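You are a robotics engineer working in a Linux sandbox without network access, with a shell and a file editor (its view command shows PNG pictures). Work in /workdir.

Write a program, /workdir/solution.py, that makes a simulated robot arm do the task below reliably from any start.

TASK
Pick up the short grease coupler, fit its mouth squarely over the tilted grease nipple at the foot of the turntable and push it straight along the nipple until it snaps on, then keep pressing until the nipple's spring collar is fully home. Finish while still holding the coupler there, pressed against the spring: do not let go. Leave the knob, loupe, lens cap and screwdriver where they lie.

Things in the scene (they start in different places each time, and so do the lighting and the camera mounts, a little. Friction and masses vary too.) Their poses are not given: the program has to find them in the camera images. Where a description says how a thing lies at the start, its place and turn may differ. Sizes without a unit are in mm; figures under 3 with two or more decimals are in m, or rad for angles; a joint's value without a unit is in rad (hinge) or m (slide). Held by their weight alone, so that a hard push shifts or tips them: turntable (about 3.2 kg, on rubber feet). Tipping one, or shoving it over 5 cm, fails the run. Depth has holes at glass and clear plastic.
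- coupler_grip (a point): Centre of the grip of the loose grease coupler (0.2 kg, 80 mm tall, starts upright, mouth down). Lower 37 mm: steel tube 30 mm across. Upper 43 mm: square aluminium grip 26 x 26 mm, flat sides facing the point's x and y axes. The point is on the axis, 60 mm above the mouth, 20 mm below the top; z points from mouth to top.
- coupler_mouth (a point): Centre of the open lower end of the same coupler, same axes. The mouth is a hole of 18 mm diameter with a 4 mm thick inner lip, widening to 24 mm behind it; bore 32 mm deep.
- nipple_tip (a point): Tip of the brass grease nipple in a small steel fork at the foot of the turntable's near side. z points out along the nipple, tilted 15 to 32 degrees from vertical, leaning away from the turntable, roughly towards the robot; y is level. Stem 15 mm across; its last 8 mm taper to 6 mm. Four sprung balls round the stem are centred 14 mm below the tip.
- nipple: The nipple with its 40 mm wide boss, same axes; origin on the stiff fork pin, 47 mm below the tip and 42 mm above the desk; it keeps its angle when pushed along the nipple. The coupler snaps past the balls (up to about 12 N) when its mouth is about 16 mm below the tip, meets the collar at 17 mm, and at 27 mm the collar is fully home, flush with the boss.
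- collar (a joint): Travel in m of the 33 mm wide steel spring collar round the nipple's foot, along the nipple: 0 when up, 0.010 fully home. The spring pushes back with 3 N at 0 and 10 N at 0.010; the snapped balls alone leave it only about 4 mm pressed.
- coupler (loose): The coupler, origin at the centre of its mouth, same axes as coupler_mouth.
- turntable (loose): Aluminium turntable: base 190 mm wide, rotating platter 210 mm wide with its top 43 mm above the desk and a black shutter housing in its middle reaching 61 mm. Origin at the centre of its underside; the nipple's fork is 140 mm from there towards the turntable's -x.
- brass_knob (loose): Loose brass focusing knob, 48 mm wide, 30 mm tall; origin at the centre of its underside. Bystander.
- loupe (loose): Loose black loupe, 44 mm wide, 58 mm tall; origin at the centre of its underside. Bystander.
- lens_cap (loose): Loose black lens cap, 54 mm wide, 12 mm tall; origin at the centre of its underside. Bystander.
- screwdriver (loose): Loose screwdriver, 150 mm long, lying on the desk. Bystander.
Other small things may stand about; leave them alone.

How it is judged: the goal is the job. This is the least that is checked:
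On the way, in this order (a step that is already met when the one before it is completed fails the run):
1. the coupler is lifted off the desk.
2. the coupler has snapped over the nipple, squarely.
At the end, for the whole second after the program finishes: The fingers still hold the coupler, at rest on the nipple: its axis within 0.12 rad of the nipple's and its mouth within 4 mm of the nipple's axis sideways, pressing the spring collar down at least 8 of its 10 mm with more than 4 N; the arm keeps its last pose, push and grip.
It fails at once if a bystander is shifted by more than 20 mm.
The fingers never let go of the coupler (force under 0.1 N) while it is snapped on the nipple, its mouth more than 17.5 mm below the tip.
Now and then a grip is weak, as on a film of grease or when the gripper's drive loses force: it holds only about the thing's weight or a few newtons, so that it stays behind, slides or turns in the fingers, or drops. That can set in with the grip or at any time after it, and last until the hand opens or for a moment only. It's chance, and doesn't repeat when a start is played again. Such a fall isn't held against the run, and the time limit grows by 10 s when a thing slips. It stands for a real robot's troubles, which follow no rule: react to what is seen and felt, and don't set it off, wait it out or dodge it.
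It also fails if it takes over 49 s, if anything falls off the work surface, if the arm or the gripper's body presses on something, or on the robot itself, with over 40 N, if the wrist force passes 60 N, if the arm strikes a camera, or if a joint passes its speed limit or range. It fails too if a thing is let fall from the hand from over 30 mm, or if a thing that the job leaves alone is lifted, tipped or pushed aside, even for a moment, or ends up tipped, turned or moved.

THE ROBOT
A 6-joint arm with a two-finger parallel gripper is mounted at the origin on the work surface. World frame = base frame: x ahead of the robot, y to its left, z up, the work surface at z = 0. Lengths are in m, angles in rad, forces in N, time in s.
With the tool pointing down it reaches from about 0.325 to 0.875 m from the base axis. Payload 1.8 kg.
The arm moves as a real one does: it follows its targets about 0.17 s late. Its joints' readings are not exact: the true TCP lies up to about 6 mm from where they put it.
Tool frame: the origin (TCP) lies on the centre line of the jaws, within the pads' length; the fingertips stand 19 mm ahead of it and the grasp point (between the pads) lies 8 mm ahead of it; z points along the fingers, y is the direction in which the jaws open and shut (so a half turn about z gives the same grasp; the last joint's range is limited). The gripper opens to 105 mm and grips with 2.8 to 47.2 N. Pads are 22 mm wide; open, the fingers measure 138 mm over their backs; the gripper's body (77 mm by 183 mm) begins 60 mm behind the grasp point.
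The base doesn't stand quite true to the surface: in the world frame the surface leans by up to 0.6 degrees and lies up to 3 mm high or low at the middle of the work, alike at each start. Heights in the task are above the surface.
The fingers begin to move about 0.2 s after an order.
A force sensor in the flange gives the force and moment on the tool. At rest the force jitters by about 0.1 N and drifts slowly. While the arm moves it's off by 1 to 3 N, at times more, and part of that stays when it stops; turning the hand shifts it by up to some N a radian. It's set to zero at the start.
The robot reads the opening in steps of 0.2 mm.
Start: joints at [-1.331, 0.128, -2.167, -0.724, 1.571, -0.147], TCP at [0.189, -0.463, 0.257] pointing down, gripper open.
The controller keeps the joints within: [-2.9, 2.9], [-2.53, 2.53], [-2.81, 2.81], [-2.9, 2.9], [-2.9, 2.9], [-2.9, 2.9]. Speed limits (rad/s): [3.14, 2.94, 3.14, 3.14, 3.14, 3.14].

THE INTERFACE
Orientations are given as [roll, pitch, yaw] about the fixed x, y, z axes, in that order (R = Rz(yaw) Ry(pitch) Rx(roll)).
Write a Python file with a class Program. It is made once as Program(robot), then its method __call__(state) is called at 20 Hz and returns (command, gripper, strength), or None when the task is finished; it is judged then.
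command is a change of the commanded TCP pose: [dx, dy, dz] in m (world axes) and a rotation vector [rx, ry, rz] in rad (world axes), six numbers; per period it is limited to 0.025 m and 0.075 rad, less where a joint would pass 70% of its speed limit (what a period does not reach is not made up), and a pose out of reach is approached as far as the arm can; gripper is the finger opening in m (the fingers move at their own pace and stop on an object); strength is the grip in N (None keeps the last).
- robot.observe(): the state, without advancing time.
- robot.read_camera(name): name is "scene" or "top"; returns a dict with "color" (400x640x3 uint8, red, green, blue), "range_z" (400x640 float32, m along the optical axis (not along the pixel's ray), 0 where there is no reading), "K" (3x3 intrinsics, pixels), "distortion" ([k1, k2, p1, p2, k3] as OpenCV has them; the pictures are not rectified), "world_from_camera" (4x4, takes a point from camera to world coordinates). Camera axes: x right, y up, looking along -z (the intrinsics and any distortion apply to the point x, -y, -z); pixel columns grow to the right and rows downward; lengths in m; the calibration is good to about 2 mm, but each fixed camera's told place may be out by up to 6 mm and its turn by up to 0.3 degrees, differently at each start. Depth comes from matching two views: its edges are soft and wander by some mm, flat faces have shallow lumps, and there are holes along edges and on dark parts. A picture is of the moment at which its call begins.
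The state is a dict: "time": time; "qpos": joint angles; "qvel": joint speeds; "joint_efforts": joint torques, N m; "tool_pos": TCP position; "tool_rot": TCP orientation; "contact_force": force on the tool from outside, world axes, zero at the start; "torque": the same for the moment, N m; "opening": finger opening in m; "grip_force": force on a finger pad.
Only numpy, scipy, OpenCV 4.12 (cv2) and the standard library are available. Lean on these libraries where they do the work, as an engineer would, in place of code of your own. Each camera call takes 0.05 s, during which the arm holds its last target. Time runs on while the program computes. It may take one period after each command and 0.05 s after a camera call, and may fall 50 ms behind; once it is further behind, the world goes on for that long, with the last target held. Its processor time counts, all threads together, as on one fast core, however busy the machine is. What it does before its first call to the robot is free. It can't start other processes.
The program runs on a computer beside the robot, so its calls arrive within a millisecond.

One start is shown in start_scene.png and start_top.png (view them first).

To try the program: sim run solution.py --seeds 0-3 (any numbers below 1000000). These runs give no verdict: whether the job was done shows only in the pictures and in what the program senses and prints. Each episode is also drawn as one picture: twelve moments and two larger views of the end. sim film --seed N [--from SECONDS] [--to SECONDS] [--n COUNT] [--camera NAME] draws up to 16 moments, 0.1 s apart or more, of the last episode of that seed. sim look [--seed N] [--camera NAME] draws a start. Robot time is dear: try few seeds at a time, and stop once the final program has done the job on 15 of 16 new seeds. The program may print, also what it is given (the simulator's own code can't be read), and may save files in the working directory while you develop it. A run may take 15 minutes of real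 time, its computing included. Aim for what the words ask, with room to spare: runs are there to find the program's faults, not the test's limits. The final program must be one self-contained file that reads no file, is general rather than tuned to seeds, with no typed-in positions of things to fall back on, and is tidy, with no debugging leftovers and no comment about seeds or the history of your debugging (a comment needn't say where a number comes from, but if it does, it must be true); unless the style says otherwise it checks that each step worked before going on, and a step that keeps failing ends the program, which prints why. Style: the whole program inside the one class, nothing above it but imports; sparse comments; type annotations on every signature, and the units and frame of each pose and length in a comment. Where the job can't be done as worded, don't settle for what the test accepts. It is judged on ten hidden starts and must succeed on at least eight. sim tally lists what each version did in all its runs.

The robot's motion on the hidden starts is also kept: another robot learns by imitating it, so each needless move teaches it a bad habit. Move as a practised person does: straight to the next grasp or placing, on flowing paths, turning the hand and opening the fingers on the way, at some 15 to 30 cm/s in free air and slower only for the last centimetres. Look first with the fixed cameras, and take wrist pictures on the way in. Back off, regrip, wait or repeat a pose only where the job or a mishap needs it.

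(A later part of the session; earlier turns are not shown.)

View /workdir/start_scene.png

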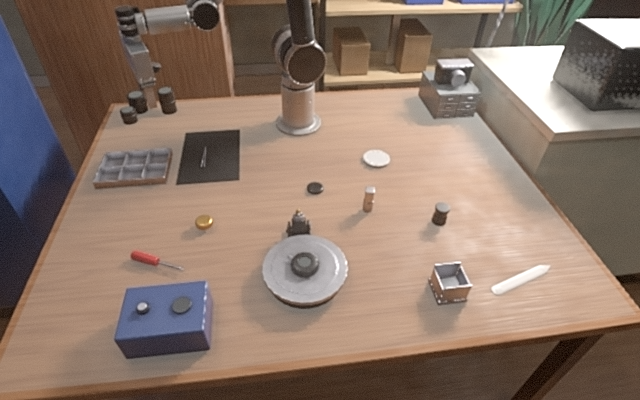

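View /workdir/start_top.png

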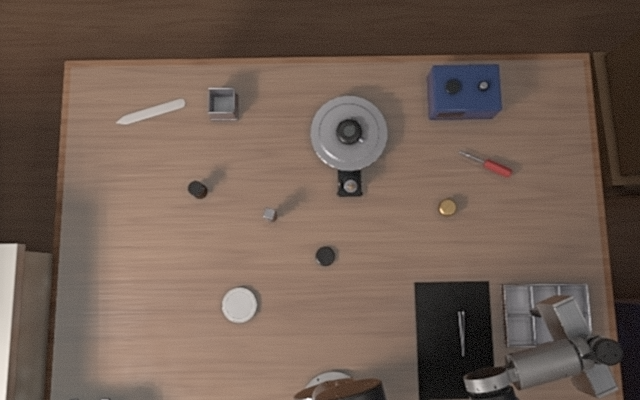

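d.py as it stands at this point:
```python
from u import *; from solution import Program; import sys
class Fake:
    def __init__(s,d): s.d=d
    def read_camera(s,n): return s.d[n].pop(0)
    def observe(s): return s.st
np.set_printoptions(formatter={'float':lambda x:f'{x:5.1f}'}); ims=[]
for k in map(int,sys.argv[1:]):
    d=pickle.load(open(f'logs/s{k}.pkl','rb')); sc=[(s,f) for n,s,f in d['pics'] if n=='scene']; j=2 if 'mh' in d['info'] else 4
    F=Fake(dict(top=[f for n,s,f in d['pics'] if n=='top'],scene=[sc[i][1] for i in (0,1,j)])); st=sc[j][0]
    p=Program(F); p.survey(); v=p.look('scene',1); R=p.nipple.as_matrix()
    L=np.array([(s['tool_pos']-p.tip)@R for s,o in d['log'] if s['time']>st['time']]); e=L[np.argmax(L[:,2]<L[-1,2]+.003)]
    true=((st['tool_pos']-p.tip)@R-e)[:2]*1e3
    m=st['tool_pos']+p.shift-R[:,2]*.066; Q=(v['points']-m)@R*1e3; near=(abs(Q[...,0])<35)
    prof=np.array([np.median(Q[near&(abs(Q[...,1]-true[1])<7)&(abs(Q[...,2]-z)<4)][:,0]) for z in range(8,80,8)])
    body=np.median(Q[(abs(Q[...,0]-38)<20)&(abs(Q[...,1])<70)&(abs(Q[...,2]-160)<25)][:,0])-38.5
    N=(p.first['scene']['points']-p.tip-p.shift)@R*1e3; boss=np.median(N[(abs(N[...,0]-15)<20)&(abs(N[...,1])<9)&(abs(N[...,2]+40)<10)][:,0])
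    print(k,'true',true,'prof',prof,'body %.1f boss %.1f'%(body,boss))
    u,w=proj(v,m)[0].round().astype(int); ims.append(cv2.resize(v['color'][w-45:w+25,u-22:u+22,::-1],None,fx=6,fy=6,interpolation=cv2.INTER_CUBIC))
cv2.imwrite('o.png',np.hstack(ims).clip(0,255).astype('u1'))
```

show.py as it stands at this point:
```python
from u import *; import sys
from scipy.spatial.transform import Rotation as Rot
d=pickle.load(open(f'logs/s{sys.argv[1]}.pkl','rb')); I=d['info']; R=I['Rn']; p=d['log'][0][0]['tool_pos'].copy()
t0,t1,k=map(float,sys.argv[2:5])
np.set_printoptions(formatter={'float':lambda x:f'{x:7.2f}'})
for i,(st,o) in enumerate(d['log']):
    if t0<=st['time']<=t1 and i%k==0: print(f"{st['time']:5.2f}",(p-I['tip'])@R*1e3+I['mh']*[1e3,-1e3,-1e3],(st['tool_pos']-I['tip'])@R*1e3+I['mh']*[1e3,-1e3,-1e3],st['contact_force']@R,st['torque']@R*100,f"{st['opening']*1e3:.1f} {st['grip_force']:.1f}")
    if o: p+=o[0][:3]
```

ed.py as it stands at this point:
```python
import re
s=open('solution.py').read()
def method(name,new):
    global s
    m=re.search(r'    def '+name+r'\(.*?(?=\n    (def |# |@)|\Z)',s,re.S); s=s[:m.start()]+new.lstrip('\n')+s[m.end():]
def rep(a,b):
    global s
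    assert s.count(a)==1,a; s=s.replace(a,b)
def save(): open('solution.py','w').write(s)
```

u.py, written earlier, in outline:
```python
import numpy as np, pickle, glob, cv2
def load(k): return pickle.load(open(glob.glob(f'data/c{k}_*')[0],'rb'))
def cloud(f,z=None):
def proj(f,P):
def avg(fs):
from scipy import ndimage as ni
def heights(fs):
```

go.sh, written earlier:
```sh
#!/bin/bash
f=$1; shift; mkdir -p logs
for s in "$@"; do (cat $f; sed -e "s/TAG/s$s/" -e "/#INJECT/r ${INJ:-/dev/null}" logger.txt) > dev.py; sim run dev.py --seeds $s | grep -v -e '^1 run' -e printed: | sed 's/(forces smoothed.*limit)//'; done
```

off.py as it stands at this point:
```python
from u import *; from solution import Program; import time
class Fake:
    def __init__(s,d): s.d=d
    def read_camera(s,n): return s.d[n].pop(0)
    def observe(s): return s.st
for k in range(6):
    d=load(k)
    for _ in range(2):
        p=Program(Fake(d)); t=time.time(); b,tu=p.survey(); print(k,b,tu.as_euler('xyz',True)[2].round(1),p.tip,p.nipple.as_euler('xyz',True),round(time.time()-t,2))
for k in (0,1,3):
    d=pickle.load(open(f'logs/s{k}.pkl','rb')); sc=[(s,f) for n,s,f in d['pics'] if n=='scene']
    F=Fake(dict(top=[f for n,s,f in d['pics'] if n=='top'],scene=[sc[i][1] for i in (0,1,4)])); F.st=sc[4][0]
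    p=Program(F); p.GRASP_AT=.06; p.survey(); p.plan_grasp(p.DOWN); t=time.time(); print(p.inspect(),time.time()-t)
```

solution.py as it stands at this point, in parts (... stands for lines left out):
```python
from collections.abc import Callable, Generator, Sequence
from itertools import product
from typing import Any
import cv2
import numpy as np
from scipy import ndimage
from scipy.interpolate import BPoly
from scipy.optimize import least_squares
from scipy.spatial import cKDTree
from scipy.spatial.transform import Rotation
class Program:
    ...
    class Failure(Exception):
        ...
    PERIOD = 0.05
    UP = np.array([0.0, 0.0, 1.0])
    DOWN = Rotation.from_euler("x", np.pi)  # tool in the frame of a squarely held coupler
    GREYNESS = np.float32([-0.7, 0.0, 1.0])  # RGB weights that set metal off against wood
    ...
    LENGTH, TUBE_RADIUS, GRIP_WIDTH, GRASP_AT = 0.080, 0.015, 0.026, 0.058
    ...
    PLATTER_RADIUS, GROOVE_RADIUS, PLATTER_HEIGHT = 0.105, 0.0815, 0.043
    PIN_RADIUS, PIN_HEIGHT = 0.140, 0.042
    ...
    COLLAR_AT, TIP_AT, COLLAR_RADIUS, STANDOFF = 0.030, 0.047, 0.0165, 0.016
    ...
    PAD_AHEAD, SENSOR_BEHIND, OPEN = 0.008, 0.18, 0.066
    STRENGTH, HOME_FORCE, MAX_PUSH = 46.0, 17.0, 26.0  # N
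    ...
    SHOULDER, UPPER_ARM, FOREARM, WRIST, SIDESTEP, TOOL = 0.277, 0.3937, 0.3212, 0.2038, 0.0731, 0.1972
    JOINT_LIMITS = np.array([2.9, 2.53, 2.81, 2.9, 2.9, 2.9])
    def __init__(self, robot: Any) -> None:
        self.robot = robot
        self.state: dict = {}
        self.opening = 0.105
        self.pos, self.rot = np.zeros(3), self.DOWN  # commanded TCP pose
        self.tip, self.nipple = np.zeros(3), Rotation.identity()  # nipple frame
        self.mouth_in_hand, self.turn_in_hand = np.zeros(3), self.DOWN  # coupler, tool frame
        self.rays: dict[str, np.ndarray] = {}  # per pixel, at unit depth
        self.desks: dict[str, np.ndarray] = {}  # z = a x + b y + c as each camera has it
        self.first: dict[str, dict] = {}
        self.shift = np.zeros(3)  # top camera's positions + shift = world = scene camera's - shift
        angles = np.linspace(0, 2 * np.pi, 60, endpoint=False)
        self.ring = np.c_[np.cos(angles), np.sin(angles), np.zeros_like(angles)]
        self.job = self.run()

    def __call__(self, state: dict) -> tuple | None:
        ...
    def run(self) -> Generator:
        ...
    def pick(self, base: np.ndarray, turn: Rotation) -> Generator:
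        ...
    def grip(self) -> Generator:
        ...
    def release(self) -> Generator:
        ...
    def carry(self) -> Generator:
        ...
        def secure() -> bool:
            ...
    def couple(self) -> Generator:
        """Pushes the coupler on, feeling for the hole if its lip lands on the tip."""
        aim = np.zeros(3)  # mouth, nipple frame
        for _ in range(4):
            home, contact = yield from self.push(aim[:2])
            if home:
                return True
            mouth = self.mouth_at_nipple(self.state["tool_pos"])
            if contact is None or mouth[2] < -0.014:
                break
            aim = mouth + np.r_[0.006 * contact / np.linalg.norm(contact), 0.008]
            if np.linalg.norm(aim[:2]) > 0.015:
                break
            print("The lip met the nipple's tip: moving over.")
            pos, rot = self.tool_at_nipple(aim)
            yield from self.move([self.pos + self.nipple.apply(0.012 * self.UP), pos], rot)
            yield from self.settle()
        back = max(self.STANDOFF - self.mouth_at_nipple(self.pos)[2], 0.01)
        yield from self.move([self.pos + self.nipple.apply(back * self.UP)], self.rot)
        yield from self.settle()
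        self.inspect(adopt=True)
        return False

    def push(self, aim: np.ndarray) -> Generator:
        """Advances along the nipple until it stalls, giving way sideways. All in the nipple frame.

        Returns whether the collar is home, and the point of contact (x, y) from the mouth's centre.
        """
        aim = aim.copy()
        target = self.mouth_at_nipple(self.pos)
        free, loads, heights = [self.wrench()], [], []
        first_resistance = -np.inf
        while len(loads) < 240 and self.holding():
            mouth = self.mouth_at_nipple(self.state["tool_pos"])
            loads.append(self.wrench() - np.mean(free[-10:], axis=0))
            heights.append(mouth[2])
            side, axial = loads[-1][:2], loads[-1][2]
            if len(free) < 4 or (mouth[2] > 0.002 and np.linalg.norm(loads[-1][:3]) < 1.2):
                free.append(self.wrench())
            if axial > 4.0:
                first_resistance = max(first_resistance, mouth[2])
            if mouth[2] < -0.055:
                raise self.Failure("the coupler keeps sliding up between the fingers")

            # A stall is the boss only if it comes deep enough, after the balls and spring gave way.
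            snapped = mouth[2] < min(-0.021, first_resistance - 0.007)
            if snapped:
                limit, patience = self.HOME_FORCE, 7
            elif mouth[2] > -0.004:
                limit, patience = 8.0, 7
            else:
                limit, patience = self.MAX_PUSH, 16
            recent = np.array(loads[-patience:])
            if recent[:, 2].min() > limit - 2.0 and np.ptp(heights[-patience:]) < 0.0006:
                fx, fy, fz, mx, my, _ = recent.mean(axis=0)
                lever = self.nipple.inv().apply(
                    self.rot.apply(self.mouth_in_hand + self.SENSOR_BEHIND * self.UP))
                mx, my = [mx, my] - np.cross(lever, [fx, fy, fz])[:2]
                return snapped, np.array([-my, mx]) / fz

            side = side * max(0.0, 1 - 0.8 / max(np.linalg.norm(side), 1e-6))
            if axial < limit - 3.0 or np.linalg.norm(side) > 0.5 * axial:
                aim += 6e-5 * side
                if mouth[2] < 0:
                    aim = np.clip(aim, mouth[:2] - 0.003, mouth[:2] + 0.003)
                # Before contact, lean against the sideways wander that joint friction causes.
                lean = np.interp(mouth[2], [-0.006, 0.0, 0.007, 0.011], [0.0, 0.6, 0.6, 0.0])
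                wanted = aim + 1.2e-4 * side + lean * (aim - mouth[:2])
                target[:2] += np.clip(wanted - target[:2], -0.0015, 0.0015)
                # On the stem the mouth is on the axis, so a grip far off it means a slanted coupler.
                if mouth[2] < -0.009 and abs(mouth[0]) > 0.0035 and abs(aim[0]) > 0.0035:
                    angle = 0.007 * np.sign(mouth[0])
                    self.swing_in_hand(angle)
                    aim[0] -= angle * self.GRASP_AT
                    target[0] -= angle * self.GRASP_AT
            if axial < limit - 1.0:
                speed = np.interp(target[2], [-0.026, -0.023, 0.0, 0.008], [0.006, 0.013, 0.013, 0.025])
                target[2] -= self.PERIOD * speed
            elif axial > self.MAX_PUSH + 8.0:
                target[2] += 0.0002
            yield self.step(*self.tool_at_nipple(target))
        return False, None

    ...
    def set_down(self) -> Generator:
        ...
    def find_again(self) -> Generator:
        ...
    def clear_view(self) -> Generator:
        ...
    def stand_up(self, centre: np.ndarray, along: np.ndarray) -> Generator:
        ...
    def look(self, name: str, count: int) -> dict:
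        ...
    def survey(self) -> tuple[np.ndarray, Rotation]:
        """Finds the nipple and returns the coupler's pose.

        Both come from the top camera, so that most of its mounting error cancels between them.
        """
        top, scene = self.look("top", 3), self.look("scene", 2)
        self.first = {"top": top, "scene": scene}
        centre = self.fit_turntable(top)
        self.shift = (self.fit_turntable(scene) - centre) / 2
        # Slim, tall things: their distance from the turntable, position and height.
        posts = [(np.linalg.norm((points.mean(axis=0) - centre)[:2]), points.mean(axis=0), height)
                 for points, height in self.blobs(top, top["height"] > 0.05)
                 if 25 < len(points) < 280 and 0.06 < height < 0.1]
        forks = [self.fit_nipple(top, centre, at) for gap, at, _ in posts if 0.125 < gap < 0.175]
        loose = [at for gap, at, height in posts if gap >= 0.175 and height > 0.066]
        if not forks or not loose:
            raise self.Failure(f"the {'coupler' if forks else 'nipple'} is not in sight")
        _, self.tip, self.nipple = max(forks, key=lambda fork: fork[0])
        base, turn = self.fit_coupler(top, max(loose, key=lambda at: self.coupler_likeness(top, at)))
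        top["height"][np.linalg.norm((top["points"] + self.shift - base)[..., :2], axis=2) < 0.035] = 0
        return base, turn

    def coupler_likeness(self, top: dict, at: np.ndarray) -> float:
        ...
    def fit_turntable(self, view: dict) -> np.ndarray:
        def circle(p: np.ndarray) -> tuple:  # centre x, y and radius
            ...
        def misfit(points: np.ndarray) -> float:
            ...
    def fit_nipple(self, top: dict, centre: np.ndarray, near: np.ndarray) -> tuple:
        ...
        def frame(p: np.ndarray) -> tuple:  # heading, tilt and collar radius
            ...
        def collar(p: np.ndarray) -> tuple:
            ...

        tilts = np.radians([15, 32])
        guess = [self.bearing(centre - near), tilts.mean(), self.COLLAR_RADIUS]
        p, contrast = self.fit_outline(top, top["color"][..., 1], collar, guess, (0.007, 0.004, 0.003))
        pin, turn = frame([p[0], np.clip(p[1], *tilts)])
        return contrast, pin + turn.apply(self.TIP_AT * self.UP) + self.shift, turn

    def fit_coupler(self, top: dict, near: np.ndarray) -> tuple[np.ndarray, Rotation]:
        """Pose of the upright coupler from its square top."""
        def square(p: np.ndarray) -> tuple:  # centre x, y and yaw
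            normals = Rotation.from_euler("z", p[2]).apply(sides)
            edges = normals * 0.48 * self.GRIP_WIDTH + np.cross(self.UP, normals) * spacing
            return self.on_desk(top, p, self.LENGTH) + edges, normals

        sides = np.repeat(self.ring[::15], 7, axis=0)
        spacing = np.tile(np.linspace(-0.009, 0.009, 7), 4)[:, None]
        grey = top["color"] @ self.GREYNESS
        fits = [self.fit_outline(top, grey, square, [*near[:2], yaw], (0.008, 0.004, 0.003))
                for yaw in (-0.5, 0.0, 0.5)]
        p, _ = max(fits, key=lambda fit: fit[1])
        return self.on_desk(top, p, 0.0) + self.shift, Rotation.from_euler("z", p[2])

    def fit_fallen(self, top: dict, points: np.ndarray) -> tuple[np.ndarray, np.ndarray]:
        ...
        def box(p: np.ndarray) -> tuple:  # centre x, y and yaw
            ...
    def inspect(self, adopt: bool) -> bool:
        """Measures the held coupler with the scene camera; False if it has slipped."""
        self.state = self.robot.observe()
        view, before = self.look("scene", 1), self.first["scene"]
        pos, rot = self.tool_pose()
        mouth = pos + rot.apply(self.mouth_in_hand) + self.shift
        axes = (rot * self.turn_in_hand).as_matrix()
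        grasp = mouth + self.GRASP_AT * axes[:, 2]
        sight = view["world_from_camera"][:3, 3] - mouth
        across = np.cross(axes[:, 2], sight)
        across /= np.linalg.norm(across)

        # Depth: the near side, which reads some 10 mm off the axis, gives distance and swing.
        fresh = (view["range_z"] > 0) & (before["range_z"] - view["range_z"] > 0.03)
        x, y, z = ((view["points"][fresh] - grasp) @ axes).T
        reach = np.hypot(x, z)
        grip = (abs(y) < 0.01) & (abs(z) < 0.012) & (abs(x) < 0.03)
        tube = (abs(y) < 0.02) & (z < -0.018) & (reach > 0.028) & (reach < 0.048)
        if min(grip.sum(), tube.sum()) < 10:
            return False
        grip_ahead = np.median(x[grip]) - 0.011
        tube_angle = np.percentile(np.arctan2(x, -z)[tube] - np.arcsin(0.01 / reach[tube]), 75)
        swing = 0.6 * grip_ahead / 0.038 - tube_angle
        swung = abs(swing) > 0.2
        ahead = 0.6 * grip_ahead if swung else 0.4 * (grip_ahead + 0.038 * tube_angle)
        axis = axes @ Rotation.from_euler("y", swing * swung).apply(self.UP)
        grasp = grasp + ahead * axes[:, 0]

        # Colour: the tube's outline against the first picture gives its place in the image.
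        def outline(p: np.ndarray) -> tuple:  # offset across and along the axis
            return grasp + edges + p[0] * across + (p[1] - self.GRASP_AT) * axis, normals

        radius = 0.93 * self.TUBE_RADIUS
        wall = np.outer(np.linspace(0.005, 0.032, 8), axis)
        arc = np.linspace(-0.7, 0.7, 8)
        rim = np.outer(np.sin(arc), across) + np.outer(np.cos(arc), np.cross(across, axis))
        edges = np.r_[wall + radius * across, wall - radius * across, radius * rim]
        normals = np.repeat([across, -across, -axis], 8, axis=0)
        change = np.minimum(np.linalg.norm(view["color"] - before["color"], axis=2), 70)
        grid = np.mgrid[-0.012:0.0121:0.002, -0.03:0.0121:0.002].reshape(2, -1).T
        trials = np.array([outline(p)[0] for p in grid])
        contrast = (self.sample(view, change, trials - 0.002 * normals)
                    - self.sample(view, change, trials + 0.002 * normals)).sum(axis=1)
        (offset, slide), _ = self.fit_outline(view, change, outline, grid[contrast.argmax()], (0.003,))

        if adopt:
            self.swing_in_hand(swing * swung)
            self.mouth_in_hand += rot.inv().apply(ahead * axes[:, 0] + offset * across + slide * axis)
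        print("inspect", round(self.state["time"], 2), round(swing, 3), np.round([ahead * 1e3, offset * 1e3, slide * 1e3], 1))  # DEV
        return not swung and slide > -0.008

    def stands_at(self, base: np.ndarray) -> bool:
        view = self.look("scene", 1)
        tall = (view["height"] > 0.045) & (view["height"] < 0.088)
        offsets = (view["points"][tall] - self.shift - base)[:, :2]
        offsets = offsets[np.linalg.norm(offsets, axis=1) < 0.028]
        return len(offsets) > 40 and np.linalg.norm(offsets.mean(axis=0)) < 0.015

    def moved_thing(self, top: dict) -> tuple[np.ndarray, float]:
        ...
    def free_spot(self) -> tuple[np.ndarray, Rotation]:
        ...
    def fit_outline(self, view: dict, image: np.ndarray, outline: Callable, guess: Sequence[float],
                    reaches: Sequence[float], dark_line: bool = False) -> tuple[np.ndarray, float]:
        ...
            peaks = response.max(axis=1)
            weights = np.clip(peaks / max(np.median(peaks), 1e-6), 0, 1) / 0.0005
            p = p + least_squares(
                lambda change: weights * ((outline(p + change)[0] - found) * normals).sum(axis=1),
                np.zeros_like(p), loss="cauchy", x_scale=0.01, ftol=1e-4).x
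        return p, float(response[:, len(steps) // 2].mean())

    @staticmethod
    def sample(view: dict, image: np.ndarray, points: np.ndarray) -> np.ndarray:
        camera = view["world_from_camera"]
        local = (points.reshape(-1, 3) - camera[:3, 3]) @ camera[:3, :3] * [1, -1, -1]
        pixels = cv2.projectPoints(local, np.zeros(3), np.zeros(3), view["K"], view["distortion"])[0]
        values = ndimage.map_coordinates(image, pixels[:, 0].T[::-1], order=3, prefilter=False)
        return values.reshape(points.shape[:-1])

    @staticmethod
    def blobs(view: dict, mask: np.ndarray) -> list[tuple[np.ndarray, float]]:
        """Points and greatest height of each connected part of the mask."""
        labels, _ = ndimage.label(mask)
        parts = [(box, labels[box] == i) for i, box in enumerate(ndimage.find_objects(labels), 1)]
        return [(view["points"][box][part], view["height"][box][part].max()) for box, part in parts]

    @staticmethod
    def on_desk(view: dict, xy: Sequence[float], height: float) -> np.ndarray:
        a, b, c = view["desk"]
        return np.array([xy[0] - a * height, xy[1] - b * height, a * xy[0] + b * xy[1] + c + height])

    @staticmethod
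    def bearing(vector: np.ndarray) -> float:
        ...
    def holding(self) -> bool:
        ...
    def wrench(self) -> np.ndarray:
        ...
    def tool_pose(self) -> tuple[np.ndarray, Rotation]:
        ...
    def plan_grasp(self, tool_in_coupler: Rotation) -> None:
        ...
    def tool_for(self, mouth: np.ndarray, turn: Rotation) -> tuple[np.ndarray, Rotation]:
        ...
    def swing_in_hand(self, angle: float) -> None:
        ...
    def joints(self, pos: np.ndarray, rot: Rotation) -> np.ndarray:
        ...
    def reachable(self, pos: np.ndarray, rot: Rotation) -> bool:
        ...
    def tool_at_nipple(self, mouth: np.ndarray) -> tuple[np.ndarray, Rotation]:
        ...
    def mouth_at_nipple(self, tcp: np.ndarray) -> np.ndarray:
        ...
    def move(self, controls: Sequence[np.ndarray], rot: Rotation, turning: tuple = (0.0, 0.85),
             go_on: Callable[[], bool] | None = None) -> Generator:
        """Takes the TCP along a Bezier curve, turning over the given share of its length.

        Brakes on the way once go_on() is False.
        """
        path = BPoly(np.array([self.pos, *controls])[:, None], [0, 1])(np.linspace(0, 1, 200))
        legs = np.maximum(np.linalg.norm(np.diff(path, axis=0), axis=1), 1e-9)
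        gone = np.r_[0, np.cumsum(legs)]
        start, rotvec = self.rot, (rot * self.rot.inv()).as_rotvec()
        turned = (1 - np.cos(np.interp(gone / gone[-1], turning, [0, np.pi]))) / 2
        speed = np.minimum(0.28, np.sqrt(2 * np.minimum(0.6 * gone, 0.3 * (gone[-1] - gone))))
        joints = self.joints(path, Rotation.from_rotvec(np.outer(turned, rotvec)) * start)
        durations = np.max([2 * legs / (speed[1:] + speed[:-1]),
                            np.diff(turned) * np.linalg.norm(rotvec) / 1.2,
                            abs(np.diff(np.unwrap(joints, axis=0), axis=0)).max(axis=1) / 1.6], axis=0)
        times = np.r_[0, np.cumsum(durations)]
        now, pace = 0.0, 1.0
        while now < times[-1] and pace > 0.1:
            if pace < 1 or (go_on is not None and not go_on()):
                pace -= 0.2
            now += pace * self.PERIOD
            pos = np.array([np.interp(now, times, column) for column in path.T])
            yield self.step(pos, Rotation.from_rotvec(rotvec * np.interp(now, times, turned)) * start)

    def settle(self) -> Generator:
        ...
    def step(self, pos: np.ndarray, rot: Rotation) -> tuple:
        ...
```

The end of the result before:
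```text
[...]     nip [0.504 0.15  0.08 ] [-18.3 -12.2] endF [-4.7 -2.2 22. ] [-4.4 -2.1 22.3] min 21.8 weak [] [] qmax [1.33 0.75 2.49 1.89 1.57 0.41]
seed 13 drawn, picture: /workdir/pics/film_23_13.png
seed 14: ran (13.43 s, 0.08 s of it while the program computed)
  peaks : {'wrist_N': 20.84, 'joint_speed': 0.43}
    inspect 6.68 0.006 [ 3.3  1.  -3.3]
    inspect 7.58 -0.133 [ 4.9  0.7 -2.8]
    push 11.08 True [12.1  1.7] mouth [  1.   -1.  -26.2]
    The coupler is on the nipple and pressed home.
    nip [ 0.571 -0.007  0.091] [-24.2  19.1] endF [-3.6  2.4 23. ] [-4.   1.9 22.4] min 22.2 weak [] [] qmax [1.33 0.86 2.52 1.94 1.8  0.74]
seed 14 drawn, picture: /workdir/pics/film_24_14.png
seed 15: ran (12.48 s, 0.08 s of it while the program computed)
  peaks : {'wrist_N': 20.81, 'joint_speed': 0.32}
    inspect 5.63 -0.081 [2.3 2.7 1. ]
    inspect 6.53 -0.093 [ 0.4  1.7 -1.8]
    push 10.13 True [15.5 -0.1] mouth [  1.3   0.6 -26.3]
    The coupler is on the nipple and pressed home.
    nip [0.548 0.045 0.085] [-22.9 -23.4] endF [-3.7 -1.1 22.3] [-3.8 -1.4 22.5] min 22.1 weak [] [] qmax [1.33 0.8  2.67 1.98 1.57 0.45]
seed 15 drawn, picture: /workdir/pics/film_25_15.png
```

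```bash
cd /workdir; sed -i "s/j=2 if/j=3 if/" d.py; sed -i "s/^    u,w=proj.*/    ac=np.cross(R[:,2],v['world_from_camera'][:3,3]-m); ac\/=np.linalg.norm(ac); G=p.tip+p.shift+np.arange(.11,-.06,-.0003)[:,None,None]*R[:,2]+np.arange(-.039,.039,.0003)[None,:,None]*ac; im=np.vstack([np.dstack([p.sample(v,v['color'][...,c],G) for c in (2,1,0)]),np.dstack([3.5*p.sample(v,np.minimum(np.linalg.norm(v['color']-p.first['scene']['color'],axis=2),70),G)]*3)]); im[::4,130]=[0,0,255]; ims.append(im); print(p.shift*1e3,ac@R)/" d.py; python3 d.py 4 6 10 11 12 14 15; python3 show.py 11 6.7 10.7 3
```

View /workdir/o.png

```text
4 true [  5.5  -3.1] prof [ 18.3  18.4  16.5  17.5  15.5  13.6  15.9  17.6  13.4] body -16.1 boss 19.2
[  0.8   1.3   2.4] [ -0.1   1.0  -0.0]
6 true [  2.8   0.0] prof [  2.6  10.4   9.0  11.4  11.0   9.3  10.5  10.6   6.4] body 9.9 boss 17.8
[  0.8   2.2  -1.0] [  0.0   1.0   0.0]
10 true [ -0.4   0.7] prof [ 10.0  11.3   9.5   8.7   7.6   8.8   8.6  11.1   9.0] body -15.5 boss 15.2
[  1.3   2.5   0.5] [ -0.2   1.0  -0.0]
11 true [  3.1  -1.1] prof [  4.6   8.4  10.1  11.6   9.4   9.1   7.4  10.1   9.4] body -19.1 boss 13.1
[  1.0  -0.3  -0.4] [ -0.2   1.0  -0.0]
12 true [  3.1   1.2] prof [  9.1   9.4  12.7  11.5  12.7  15.2  16.9  16.8  12.5] body -12.2 boss 18.6
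[  1.6  -2.1   0.4] [ -0.0   1.0  -0.0]
14 true [  4.1   1.7] prof [ 16.7  16.6  16.3  14.8  16.8  16.0  16.9  14.9   8.7] body -15.5 boss 18.3
[  1.6  -2.0  -0.2] [  0.3   0.9  -0.0]
15 true [ -0.7   1.5] prof [  9.8  13.3  11.2  10.1   9.7   9.3   9.3   9.4  10.0] body -18.2 boss 18.1
[ -1.0  -1.1   1.2] [ -0.2   1.0  -0.0]
 6.83 [   2.14   -7.08   16.86] [   0.90   -5.26   21.50] [  -0.35    1.46   -2.16] [  -1.96   32.80    0.84] 25.7 46.0
 6.97 [   2.14   -7.08   16.86] [   1.80   -7.02   17.75] [  -0.31    1.25   -1.63] [  -0.52   33.90    0.70] 25.7 46.0
 7.17 [   0.00   -2.58   13.11] [   2.83   -6.98   18.03] [  -0.71    0.61   -0.82] [  -0.65   32.26    0.83] 25.7 46.0
 7.33 [   0.00    0.00    9.36] [   0.91   -6.96   13.02] [  -1.19    0.13   -2.21] [  -2.98   35.81    0.90] 25.7 46.0
 7.47 [  -0.10    0.47    5.69] [   0.74   -3.23    9.18] [  -0.54    0.63   -1.79] [   1.76   32.96    1.18] 25.7 46.0
 7.62 [  -0.34    0.99    2.70] [   0.42   -1.05    6.09] [  -0.64    0.26   -1.47] [   0.90   33.72   -0.00] 25.7 46.0
 7.78 [  -0.12    0.05    0.33] [   0.15    0.00    3.43] [  -0.38    0.53   -1.33] [  -0.26   33.51    0.84] 25.7 46.0
 7.92 [   0.02   -0.11   -1.65] [  -0.14    0.23    1.31] [  -0.73    0.68   -1.25] [  -0.01   34.90   -0.04] 25.7 46.0
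 8.07 [   0.11   -0.28   -3.60] [  -0.23    0.53   -0.47] [  -0.69    0.55   -1.76] [   0.87   33.58    0.40] 25.7 46.0
 8.22 [   0.20   -0.44   -5.55] [  -0.36    0.67   -2.23] [  -0.31   -2.26    1.36] [ -77.69   32.54   -2.00] 25.7 46.0
 8.38 [   0.25   -1.65   -7.50] [  -0.38    0.38   -3.92] [  -1.09   -6.93    4.50] [-176.79   36.53   -4.04] 25.7 46.0
 8.53 [  -0.12   -2.71   -9.45] [   0.22   -0.71   -5.81] [  -2.13   -6.51    4.98] [-184.97   63.67   -5.09] 25.7 46.0
 8.68 [  -0.34   -3.76  -11.40] [   0.23   -1.68   -8.20] [  -1.63   -5.21   -0.61] [-148.57   55.55   -3.01] 25.7 46.0
 8.82 [  -1.14   -4.62  -13.35] [   0.85   -1.99   -9.40] [  -6.72   -6.54   12.01] [-189.54  177.52   -5.54] 25.7 46.0
 8.97 [  -2.65   -6.15  -15.30] [   1.16   -2.27  -10.78] [  -8.83   -8.12   13.07] [-220.17  222.42   -7.03] 25.7 46.0
 9.12 [  -2.81   -6.50  -17.25] [   0.67   -2.95  -12.68] [  -7.04   -6.73    6.24] [-163.37  188.34   -4.15] 25.7 46.0
 9.28 [  -3.23   -6.87  -19.20] [   0.12   -3.44  -15.11] [  -5.23   -3.84    4.53] [-105.14  138.63   -1.89] 25.7 46.0
 9.43 [  -3.29   -6.78  -21.15] [  -0.10   -3.59  -16.92] [  -2.79   -1.20    0.67] [ -56.09   69.60   -1.31] 25.7 46.0
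 9.57 [  -3.13   -6.62  -23.10] [  -0.44   -4.20  -18.91] [  -1.01    1.62    1.73] [  21.21   26.54    2.58] 25.7 46.0
 9.72 [  -3.07   -6.44  -24.80] [  -0.84   -5.35  -20.80] [   0.02    1.96    5.46] [  23.44    8.37    2.97] 25.7 46.0
 9.88 [  -2.93   -6.08  -25.97] [  -1.31   -5.89  -22.74] [   1.10    3.59    7.09] [  55.17  -21.42    3.51] 25.7 46.0
10.03 [  -2.44   -5.61  -26.87] [  -1.61   -5.93  -23.75] [   2.58    3.77    8.34] [  71.97  -66.76    2.39] 25.7 46.0
10.18 [  -1.70   -4.88  -27.77] [  -1.88   -5.98  -24.47] [   4.55    5.26    9.78] [ 101.60 -112.51    3.51] 25.7 46.0
10.32 [  -0.51   -4.01  -28.67] [  -1.77   -5.81  -25.13] [   0.87    2.70   16.40] [  32.71  -33.73   -1.45] 25.7 46.0
10.47 [  -0.51   -4.01  -28.67] [  -1.35   -5.52  -25.24] [  -5.86   -0.93   28.96] [ -58.65  101.88   -4.15] 25.7 46.0
10.62 [  -0.51   -4.01  -28.67] [  -1.20   -5.41  -25.25] [  -5.99   -1.49   29.39] [ -64.07  115.94   -3.14] 25.7 46.0
```

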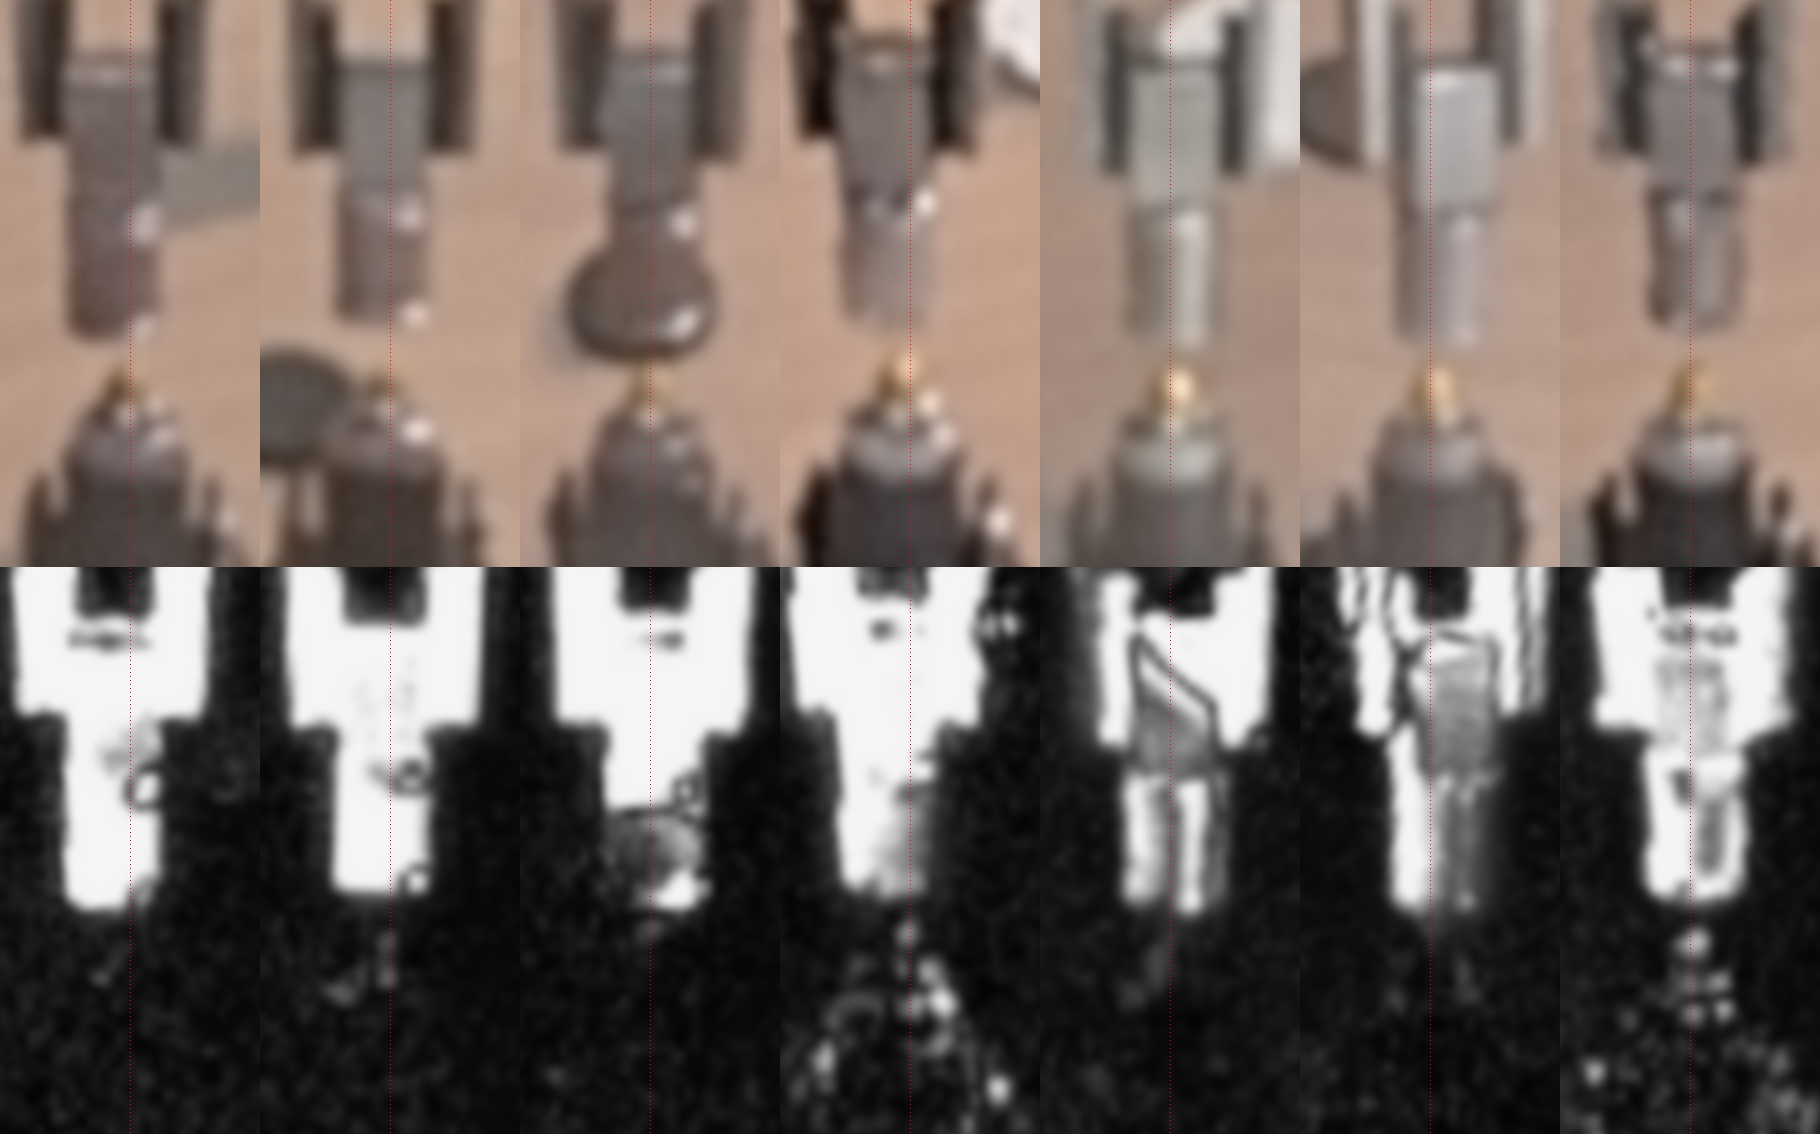

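```bash
cd /workdir; cat > e2.py <<'E'
from ed import *
import ed
rep('''        self.shift = np.zeros(3)  # top camera's positions + shift = world = scene camera's - shift
''','''        self.shift = np.zeros(3)  # world minus the top camera's positions
        self.scene_error = np.zeros(3)  # the scene camera's positions minus world
''')
rep('''        base, turn = self.fit_coupler(top, max(loose''','''        self.scene_error = self.fit_boss(scene, self.tip + self.shift) - self.tip
        base, turn = self.fit_coupler(top, max(loose''')
rep('''    def fit_coupler(''','''    def fit_boss(self, scene: dict, tip: np.ndarray) -> np.ndarray:
        """Moves the tip sideways to where the scene camera shows the collar and the boss."""
        axis = self.nipple.apply(self.UP)
        across = self.across_view(scene, tip, axis)
        below = np.tile([0.02, 0.022, 0.024, 0.029, 0.031, 0.033], 2)[:, None]
        normals = np.repeat([across, -across], 6, axis=0)
        edges = tip - below * axis + np.where(below < 0.027, self.COLLAR_RADIUS, 0.02) * normals
        p, _ = self.fit_outline(scene, -scene["color"][..., 0],
                                lambda p: (edges + p * across, normals), [0.0], (0.005, 0.003))
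        return tip + np.clip(p, -0.004, 0.004) * across

    def fit_coupler(''')
rep("rot.apply(self.mouth_in_hand) + self.shift","rot.apply(self.mouth_in_hand) + self.scene_error")
rep('''        sight = view["world_from_camera"][:3, 3] - mouth
        across = np.cross(axes[:, 2], sight)
        across /= np.linalg.norm(across)
''','''        across = self.across_view(view, mouth, axes[:, 2])
''')
rep('[tall] - self.shift - base','[tall] - self.scene_error - base')
rep('''    @staticmethod
    def bearing''','''    @staticmethod
    def across_view(view: dict, at: np.ndarray, axis: np.ndarray) -> np.ndarray:
        """Unit vector square to both the axis and the line of sight."""
        across = np.cross(axis, view["world_from_camera"][:3, 3] - at)
        return across / np.linalg.norm(across)

    @staticmethod
    def bearing''')
rep("np.arcsin(0.01 / reach[tube])","np.arcsin(0.012 / reach[tube])")
rep("some 10 mm off","some 11 mm off")
rep("np.median(x[grip]) - 0.011","np.median(x[grip]) - 0.01")
method('mouth_at_nipple','''
    def mouth_at_nipple(self, pos: np.ndarray, rot: Rotation) -> np.ndarray:
        """The mouth in the nipple frame for this TCP pose."""
        return self.nipple.inv().apply(pos + rot.apply(self.mouth_in_hand) - self.tip)
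''')
ed.s=ed.s.replace('mouth_at_nipple(self.state["tool_pos"])','mouth_at_nipple(*self.tool_pose())').replace('mouth_at_nipple(self.pos)','mouth_at_nipple(self.pos, self.rot)')
rep('''                    aim = np.clip(aim, mouth[:2] - 0.003, mouth[:2] + 0.003)
''','''                    lead = np.minimum(0.0015 + 3e-4 * abs(side), 0.0035)
                    aim = np.clip(aim, mouth[:2] - lead, mouth[:2] + lead)
''')
rep('''        legs = np.maximum(''','''        # Bow outwards where the curve would fold the elbow by passing close to the base.
        radius = np.linalg.norm(path[:, :2], axis=1)
        dip = np.maximum(min(radius[0], radius[-1]) - radius, 0)
        path[:, :2] *= (1 + dip**2 / (dip + 0.15) / radius)[:, None]
        legs = np.maximum(''')
save()
E
python3 e2.py; sed -i "s/s.mouth_at_nipple(s.state\['tool_pos'\])/s.mouth_at_nipple(*s.tool_pose())/; s/,'qmax'/,'roterr',(s.nipple.inv()*s.tool_pose()[1]*s.turn_in_hand).as_rotvec(True).round(1),'qmax'/" logger.txt
cat > off.py <<'E'
from u import *; from solution import *
class Fake:
    def __init__(s,d): s.d=d
    def read_camera(s,n): return s.d[n].pop(0)
for k in (0,2,4,5,6,10,11,12,13,14,15):
    d=pickle.load(open(f'logs/s{k}.pkl','rb'))
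    p=Program(Fake({c:[f for n,s,f in d['pics'] if n==c] for c in ('top','scene')})); p.survey(); p.mouth_in_hand=d['info']['mh']; p.state=d['log'][-1][0]
    print(k,((p.scene_error-p.shift)[1]*1e3).round(1),(p.mouth_at_nipple(*p.tool_pose())*1e3).round(1),(p.nipple.inv()*p.tool_pose()[1]*p.DOWN).as_rotvec(True).round(1))
E
python3 off.py
cat > drop.txt <<'E'
    def tamper(s,o):
        if not hasattr(s,'_t') and s.state['grip_force']>40 and s.state['tool_pos'][2]>.15 and abs(s.rot.apply(s.UP)[2])<.985: s._t=s.state['time']
        if hasattr(s,'_t') and s.state['time']<s._t+.3: return o[0],.032,o[2]
        return o
E
cat > behind.txt <<'E'
    def tamper(s,o):
        if not hasattr(s,'_t') and s.state['grip_force']>40 and o[0][2]>0: s._t=s.state['time']
        if hasattr(s,'_t') and s.state['time']<s._t+.5: return o[0],.028,o[2]
        return o
E
cat > weak.txt <<'E'
    def tamper(s,o):
        if not hasattr(s,'_t') and s.state['grip_force']>40 and s.state['tool_pos'][2]>.13: s._t=1
        if getattr(s,'_t',0)==1:
            if o[1]>.03: s._t=2
            else: return o[0],o[1],2.8
        return o
E
INJ=drop.txt ./go.sh solution.py 16; INJ=behind.txt ./go.sh solution.py 17; INJ=weak.txt ./go.sh solution.py 18
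```

```text
0 0.4 [ -1.4  -0.7 -26.2] [ 0.2 -0.5 -0.1]
2 0.8 [  1.2  -0.1 -26.4] [ 0.1 -0.6 -0. ]
4 -0.4 [  0.9  -1.2 -25.6] [ 0.2 -0.5 -0. ]
5 0.3 [ -2.   -0.9 -28.2] [ 0.1 -0.6 -0.1]
6 -0.2 [  0.6  -2.8 -26.4] [ 0. 14.  0.]
10 0.1 [  1.8  -0.4 -27.8] [ 0.  -0.5 -0. ]
11 -1.8 [ -0.7  -5.2 -25.3] [ 0.2 -0.4 -0. ]
12 -0.0 [  1.7   0.  -27.7] [ 0.1 -0.5 -0. ]
13 0.1 [  0.9   0.4 -25.8] [ 0.1 -0.5 -0. ]
14 1.5 [  1.6  -1.3 -26.1] [-0.2 -0.5  0.1]
15 1.7 [  1.9   0.8 -26.3] [ 0.1 -0.5 -0. ]
seed 16: stopped at 9.61 s: the force at the wrist passed 60 N (9.61 s, 0.11 s of it while the program computed)
  peaks : {'wrist_N': 62.92, 'joint_speed': 0.51}
    The coupler is not in the fingers.
    The coupler lies on its side: standing it up.
seed 16 drawn, picture: /workdir/pics/film_26_16.png
seed 17: ran (15.24 s, 0.09 s of it while the program computed)
  peaks : {'wrist_N': 23.23, 'joint_speed': 0.36}
    The coupler is not in the fingers.
    inspect 8.34 0.113 [-0.9  1.5 -1.9]
    inspect 9.24 -0.037 [ 0.4  2.1 -1.2]
    push 12.89 True [19.1 -5.3] mouth [  0.8   0.4 -26.3]
    The coupler is on the nipple and pressed home.
    nip [ 0.489 -0.077  0.089] [-17.6  -6.9] endF [-6.4  0.1 24.3] [-6.3  0.2 23.9] min 23.8 weak [(3.59, 0)] [(4.94, 0)] roterr [-0.1 -0.6  0. ] qmax [1.33 0.73 2.58 2.01 1.67 0.91]
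seed 17 drawn, picture: /workdir/pics/film_27_17.png
seed 18: ran (15.0 s, 0.1 s of it while the program computed)
  peaks : {'wrist_N': 20.1, 'joint_speed': 0.35}
    inspect 6.15 0.174 [-0.8  0.5 -2.8]
    inspect 7.05 -0.024 [-1.7  0.9 -3.2]
    push 12.65 True [12.1  0.4] mouth [  3.4   0.7 -39.1]
    The coupler is on the nipple and pressed home.
    nip [0.509 0.148 0.086] [-22.1 -20.1] endF [-4.1 -1.9 21.6] [-2.8  2.  20.2] min 19.8 weak [(5.8, 3)] [(12.6, 9)] roterr [ 0.2 -0.4 -0. ] qmax [1.33 0.8  2.45 1.95 1.57 0.64]
seed 18 drawn, picture: /workdir/pics/film_28_18.png
```

View /workdir/pics/film_26_16.png

```bash
cd /workdir; python3 show.py 18 8 14 4; cat > e.py <<'E'
from u import *; from solution import *
class Fake:
    def __init__(s,d): s.d=d
    def read_camera(s,n): return s.d[n].pop(0)
np.set_printoptions(formatter={'float':lambda x:f'{x:5.1f}'})
for k in (4,6,11,14,15,17):
    d=pickle.load(open(f'logs/s{k}.pkl','rb'))
    p=Program(Fake({c:[f for n,s,f in d['pics'] if n==c] for c in ('top','scene')})); p.survey(); st=d['pics'][-1][1]; e=d['log'][-1][0]
    print(k,(p.nipple.inv()*Rotation.from_euler('xyz',st['tool_rot'])*p.DOWN).as_rotvec(True),st['qvel']*100,(e['qpos']-st['qpos'])*1e3)
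E
python3 e.py
```

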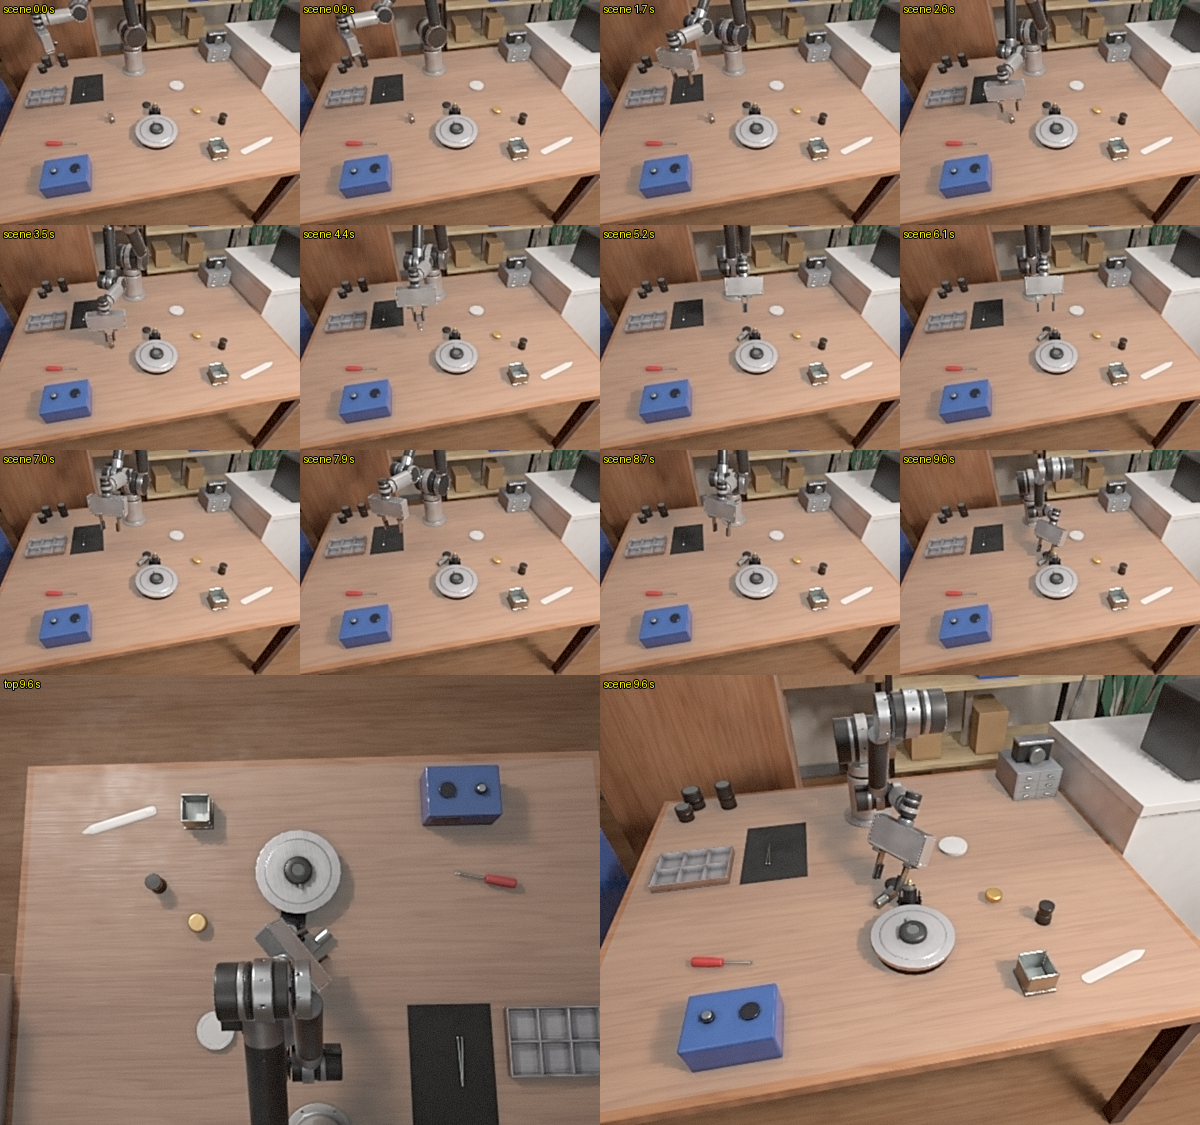

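```text
 8.05 [  -0.21    0.15   -4.41] [  -0.10   -0.49   -1.78] [   0.99   -2.55   -2.83] [  -2.87   36.23    0.31] 26.3 2.8
 8.25 [  -0.07    0.09   -7.01] [   0.47   -0.32   -4.25] [   0.68   -2.43   -2.82] [  -2.15   40.49    0.10] 26.1 2.8
 8.45 [  -0.00   -0.02   -9.61] [   0.43   -0.37   -6.84] [   0.38   -1.90   -2.93] [   0.69   48.72    0.22] 25.9 2.8
 8.65 [  -0.00   -0.02  -12.21] [   0.57   -0.37   -9.42] [   0.35   -1.75   -2.42] [   9.58   49.69   -0.39] 25.9 2.8
 8.85 [  -0.01    0.00  -14.81] [   1.11   -0.10  -11.51] [   1.10   -1.48    0.98] [  17.47   40.09   -0.85] 25.9 2.8
 9.05 [   0.39    0.00  -17.41] [   1.66   -0.03  -13.76] [   2.17   -1.51    4.76] [  11.97   10.24    0.32] 25.9 2.8
 9.25 [   0.76    0.08  -20.01] [   2.02   -0.07  -16.43] [   1.81   -1.32    4.52] [  16.82   15.46   -0.72] 25.9 2.8
 9.45 [   1.04    0.14  -22.61] [   2.26    0.05  -19.08] [   1.80   -1.69    4.84] [  16.25   21.01   -0.42] 25.9 2.8
 9.65 [   1.24    0.15  -24.91] [   2.48    0.08  -21.68] [   2.06   -1.39    4.77] [  16.04   23.63   -1.85] 25.9 2.8
 9.85 [   1.42    0.26  -26.35] [   2.64    0.09  -23.85] [   1.14   -1.02    4.86] [  16.77   24.95   -1.48] 25.9 2.8
10.05 [   1.56    0.28  -27.55] [   2.80    0.13  -25.22] [   1.59   -1.69    4.99] [  10.79   24.65    1.06] 25.9 2.8
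10.25 [   1.75    0.27  -28.75] [   2.98    0.15  -26.42] [   1.64   -1.81    4.71] [  12.74   24.36   -0.32] 25.9 2.8
10.45 [   1.96    0.27  -29.95] [   3.16    0.16  -27.62] [   1.43   -1.81    4.58] [  12.60   24.39    0.31] 25.9 2.8
10.65 [   2.30    0.28  -31.15] [   3.51    0.23  -28.61] [   0.97   -1.72    6.93] [   2.62   36.16    0.36] 25.9 4.3
10.85 [   2.76    0.30  -32.35] [   4.03    0.28  -29.60] [   0.81   -1.78    8.69] [   0.82   47.91   -1.09] 25.9 6.2
11.05 [   3.00    0.31  -33.55] [   3.95    0.34  -31.11] [  -0.22   -1.49    5.52] [  13.60   70.24    0.79] 25.9 6.4
11.25 [   2.85    0.49  -34.75] [   3.32    0.23  -32.98] [  -0.49   -0.91    3.52] [  28.45   70.64   -2.40] 25.9 6.2
11.45 [   2.46    0.57  -35.95] [   3.15    0.23  -34.25] [  -0.76   -1.69    4.20] [  13.43   78.26   -0.63] 25.9 6.2
11.65 [   2.26    0.67  -37.15] [   3.02    0.24  -35.47] [  -0.76   -1.89    4.52] [   7.05   70.25   -0.11] 25.9 5.8
11.85 [   2.01    0.63  -38.35] [   2.96    0.26  -36.55] [  -0.88   -2.52    4.93] [  -9.39   65.51    0.25] 25.9 5.5
12.05 [   1.86    0.58  -39.55] [   2.76    0.26  -37.72] [  -0.16   -2.64    5.58] [  -9.40   61.85    2.45] 25.9 5.3
12.25 [   1.60    0.43  -40.75] [   2.90    0.33  -38.51] [  -1.57   -3.60   10.08] [ -25.58   86.86    0.31] 25.9 5.9
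12.45 [   1.44    0.33  -41.35] [   2.96    0.43  -38.96] [  -3.20   -3.75   16.66] [ -42.39  115.26   -0.85] 26.1 8.6
12.65 [   1.44    0.33  -41.35] [   2.97    0.48  -39.05] [  -3.69   -4.10   18.45] [ -47.10  127.35   -1.03] 26.1 9.4
12.85 [   1.44    0.33  -41.35] [   3.00    0.60  -39.01] [  -2.34   -0.26   17.05] [  45.42   99.04    0.63] 25.7 56.1
13.05 [   1.44    0.33  -41.35] [   2.99    0.59  -39.02] [  -2.26   -0.09   17.34] [  44.20  100.59   -0.39] 25.7 56.1
13.25 [   1.44    0.33  -41.35] [   3.00    0.59  -39.01] [  -2.30   -0.04   17.34] [  45.91  100.66    1.63] 25.7 56.1
13.45 [   1.44    0.33  -41.35] [   3.01    0.59  -39.01] [  -2.32   -0.02   17.43] [  44.71   99.70    1.15] 25.7 56.1
13.65 [   1.44    0.33  -41.35] [   3.00    0.62  -39.00] [  -2.43   -0.38   17.14] [  43.51   99.04    1.07] 25.7 56.1
4 [ -0.2   0.3   0.1] [ -0.0   1.1   1.1   0.1  -0.6   0.6] [ -4.9 135.6  40.2 -111.2   1.9  -5.8]
6 [  0.1  14.1   0.1] [ -2.9   4.4  -1.6  -4.9   0.3  -1.5] [ -2.3 193.9  59.3 -136.4   0.0   0.1]
11 [ -0.1  -0.0   0.1] [ -1.8   2.1  -0.2  -4.3   0.4  -1.1] [ -9.1 187.7  18.5 -178.5   2.5  -8.8]
14 [  0.1   0.1  -0.0] [ -0.6   1.0  -0.2  -2.7   0.5  -1.0] [ 11.6 152.6  48.0 -118.9  -4.1  12.0]
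15 [ -0.1  -0.0   0.1] [ -1.7   2.1   0.8  -3.0   0.4  -1.3] [-18.4 153.6  54.4 -111.2   6.6 -17.3]
17 [ -0.1  -0.2  -0.2] [  3.2   4.1  -1.7  -5.4  -0.3   1.4] [  9.2 197.0  34.0 -170.4  -1.3   5.8]
```

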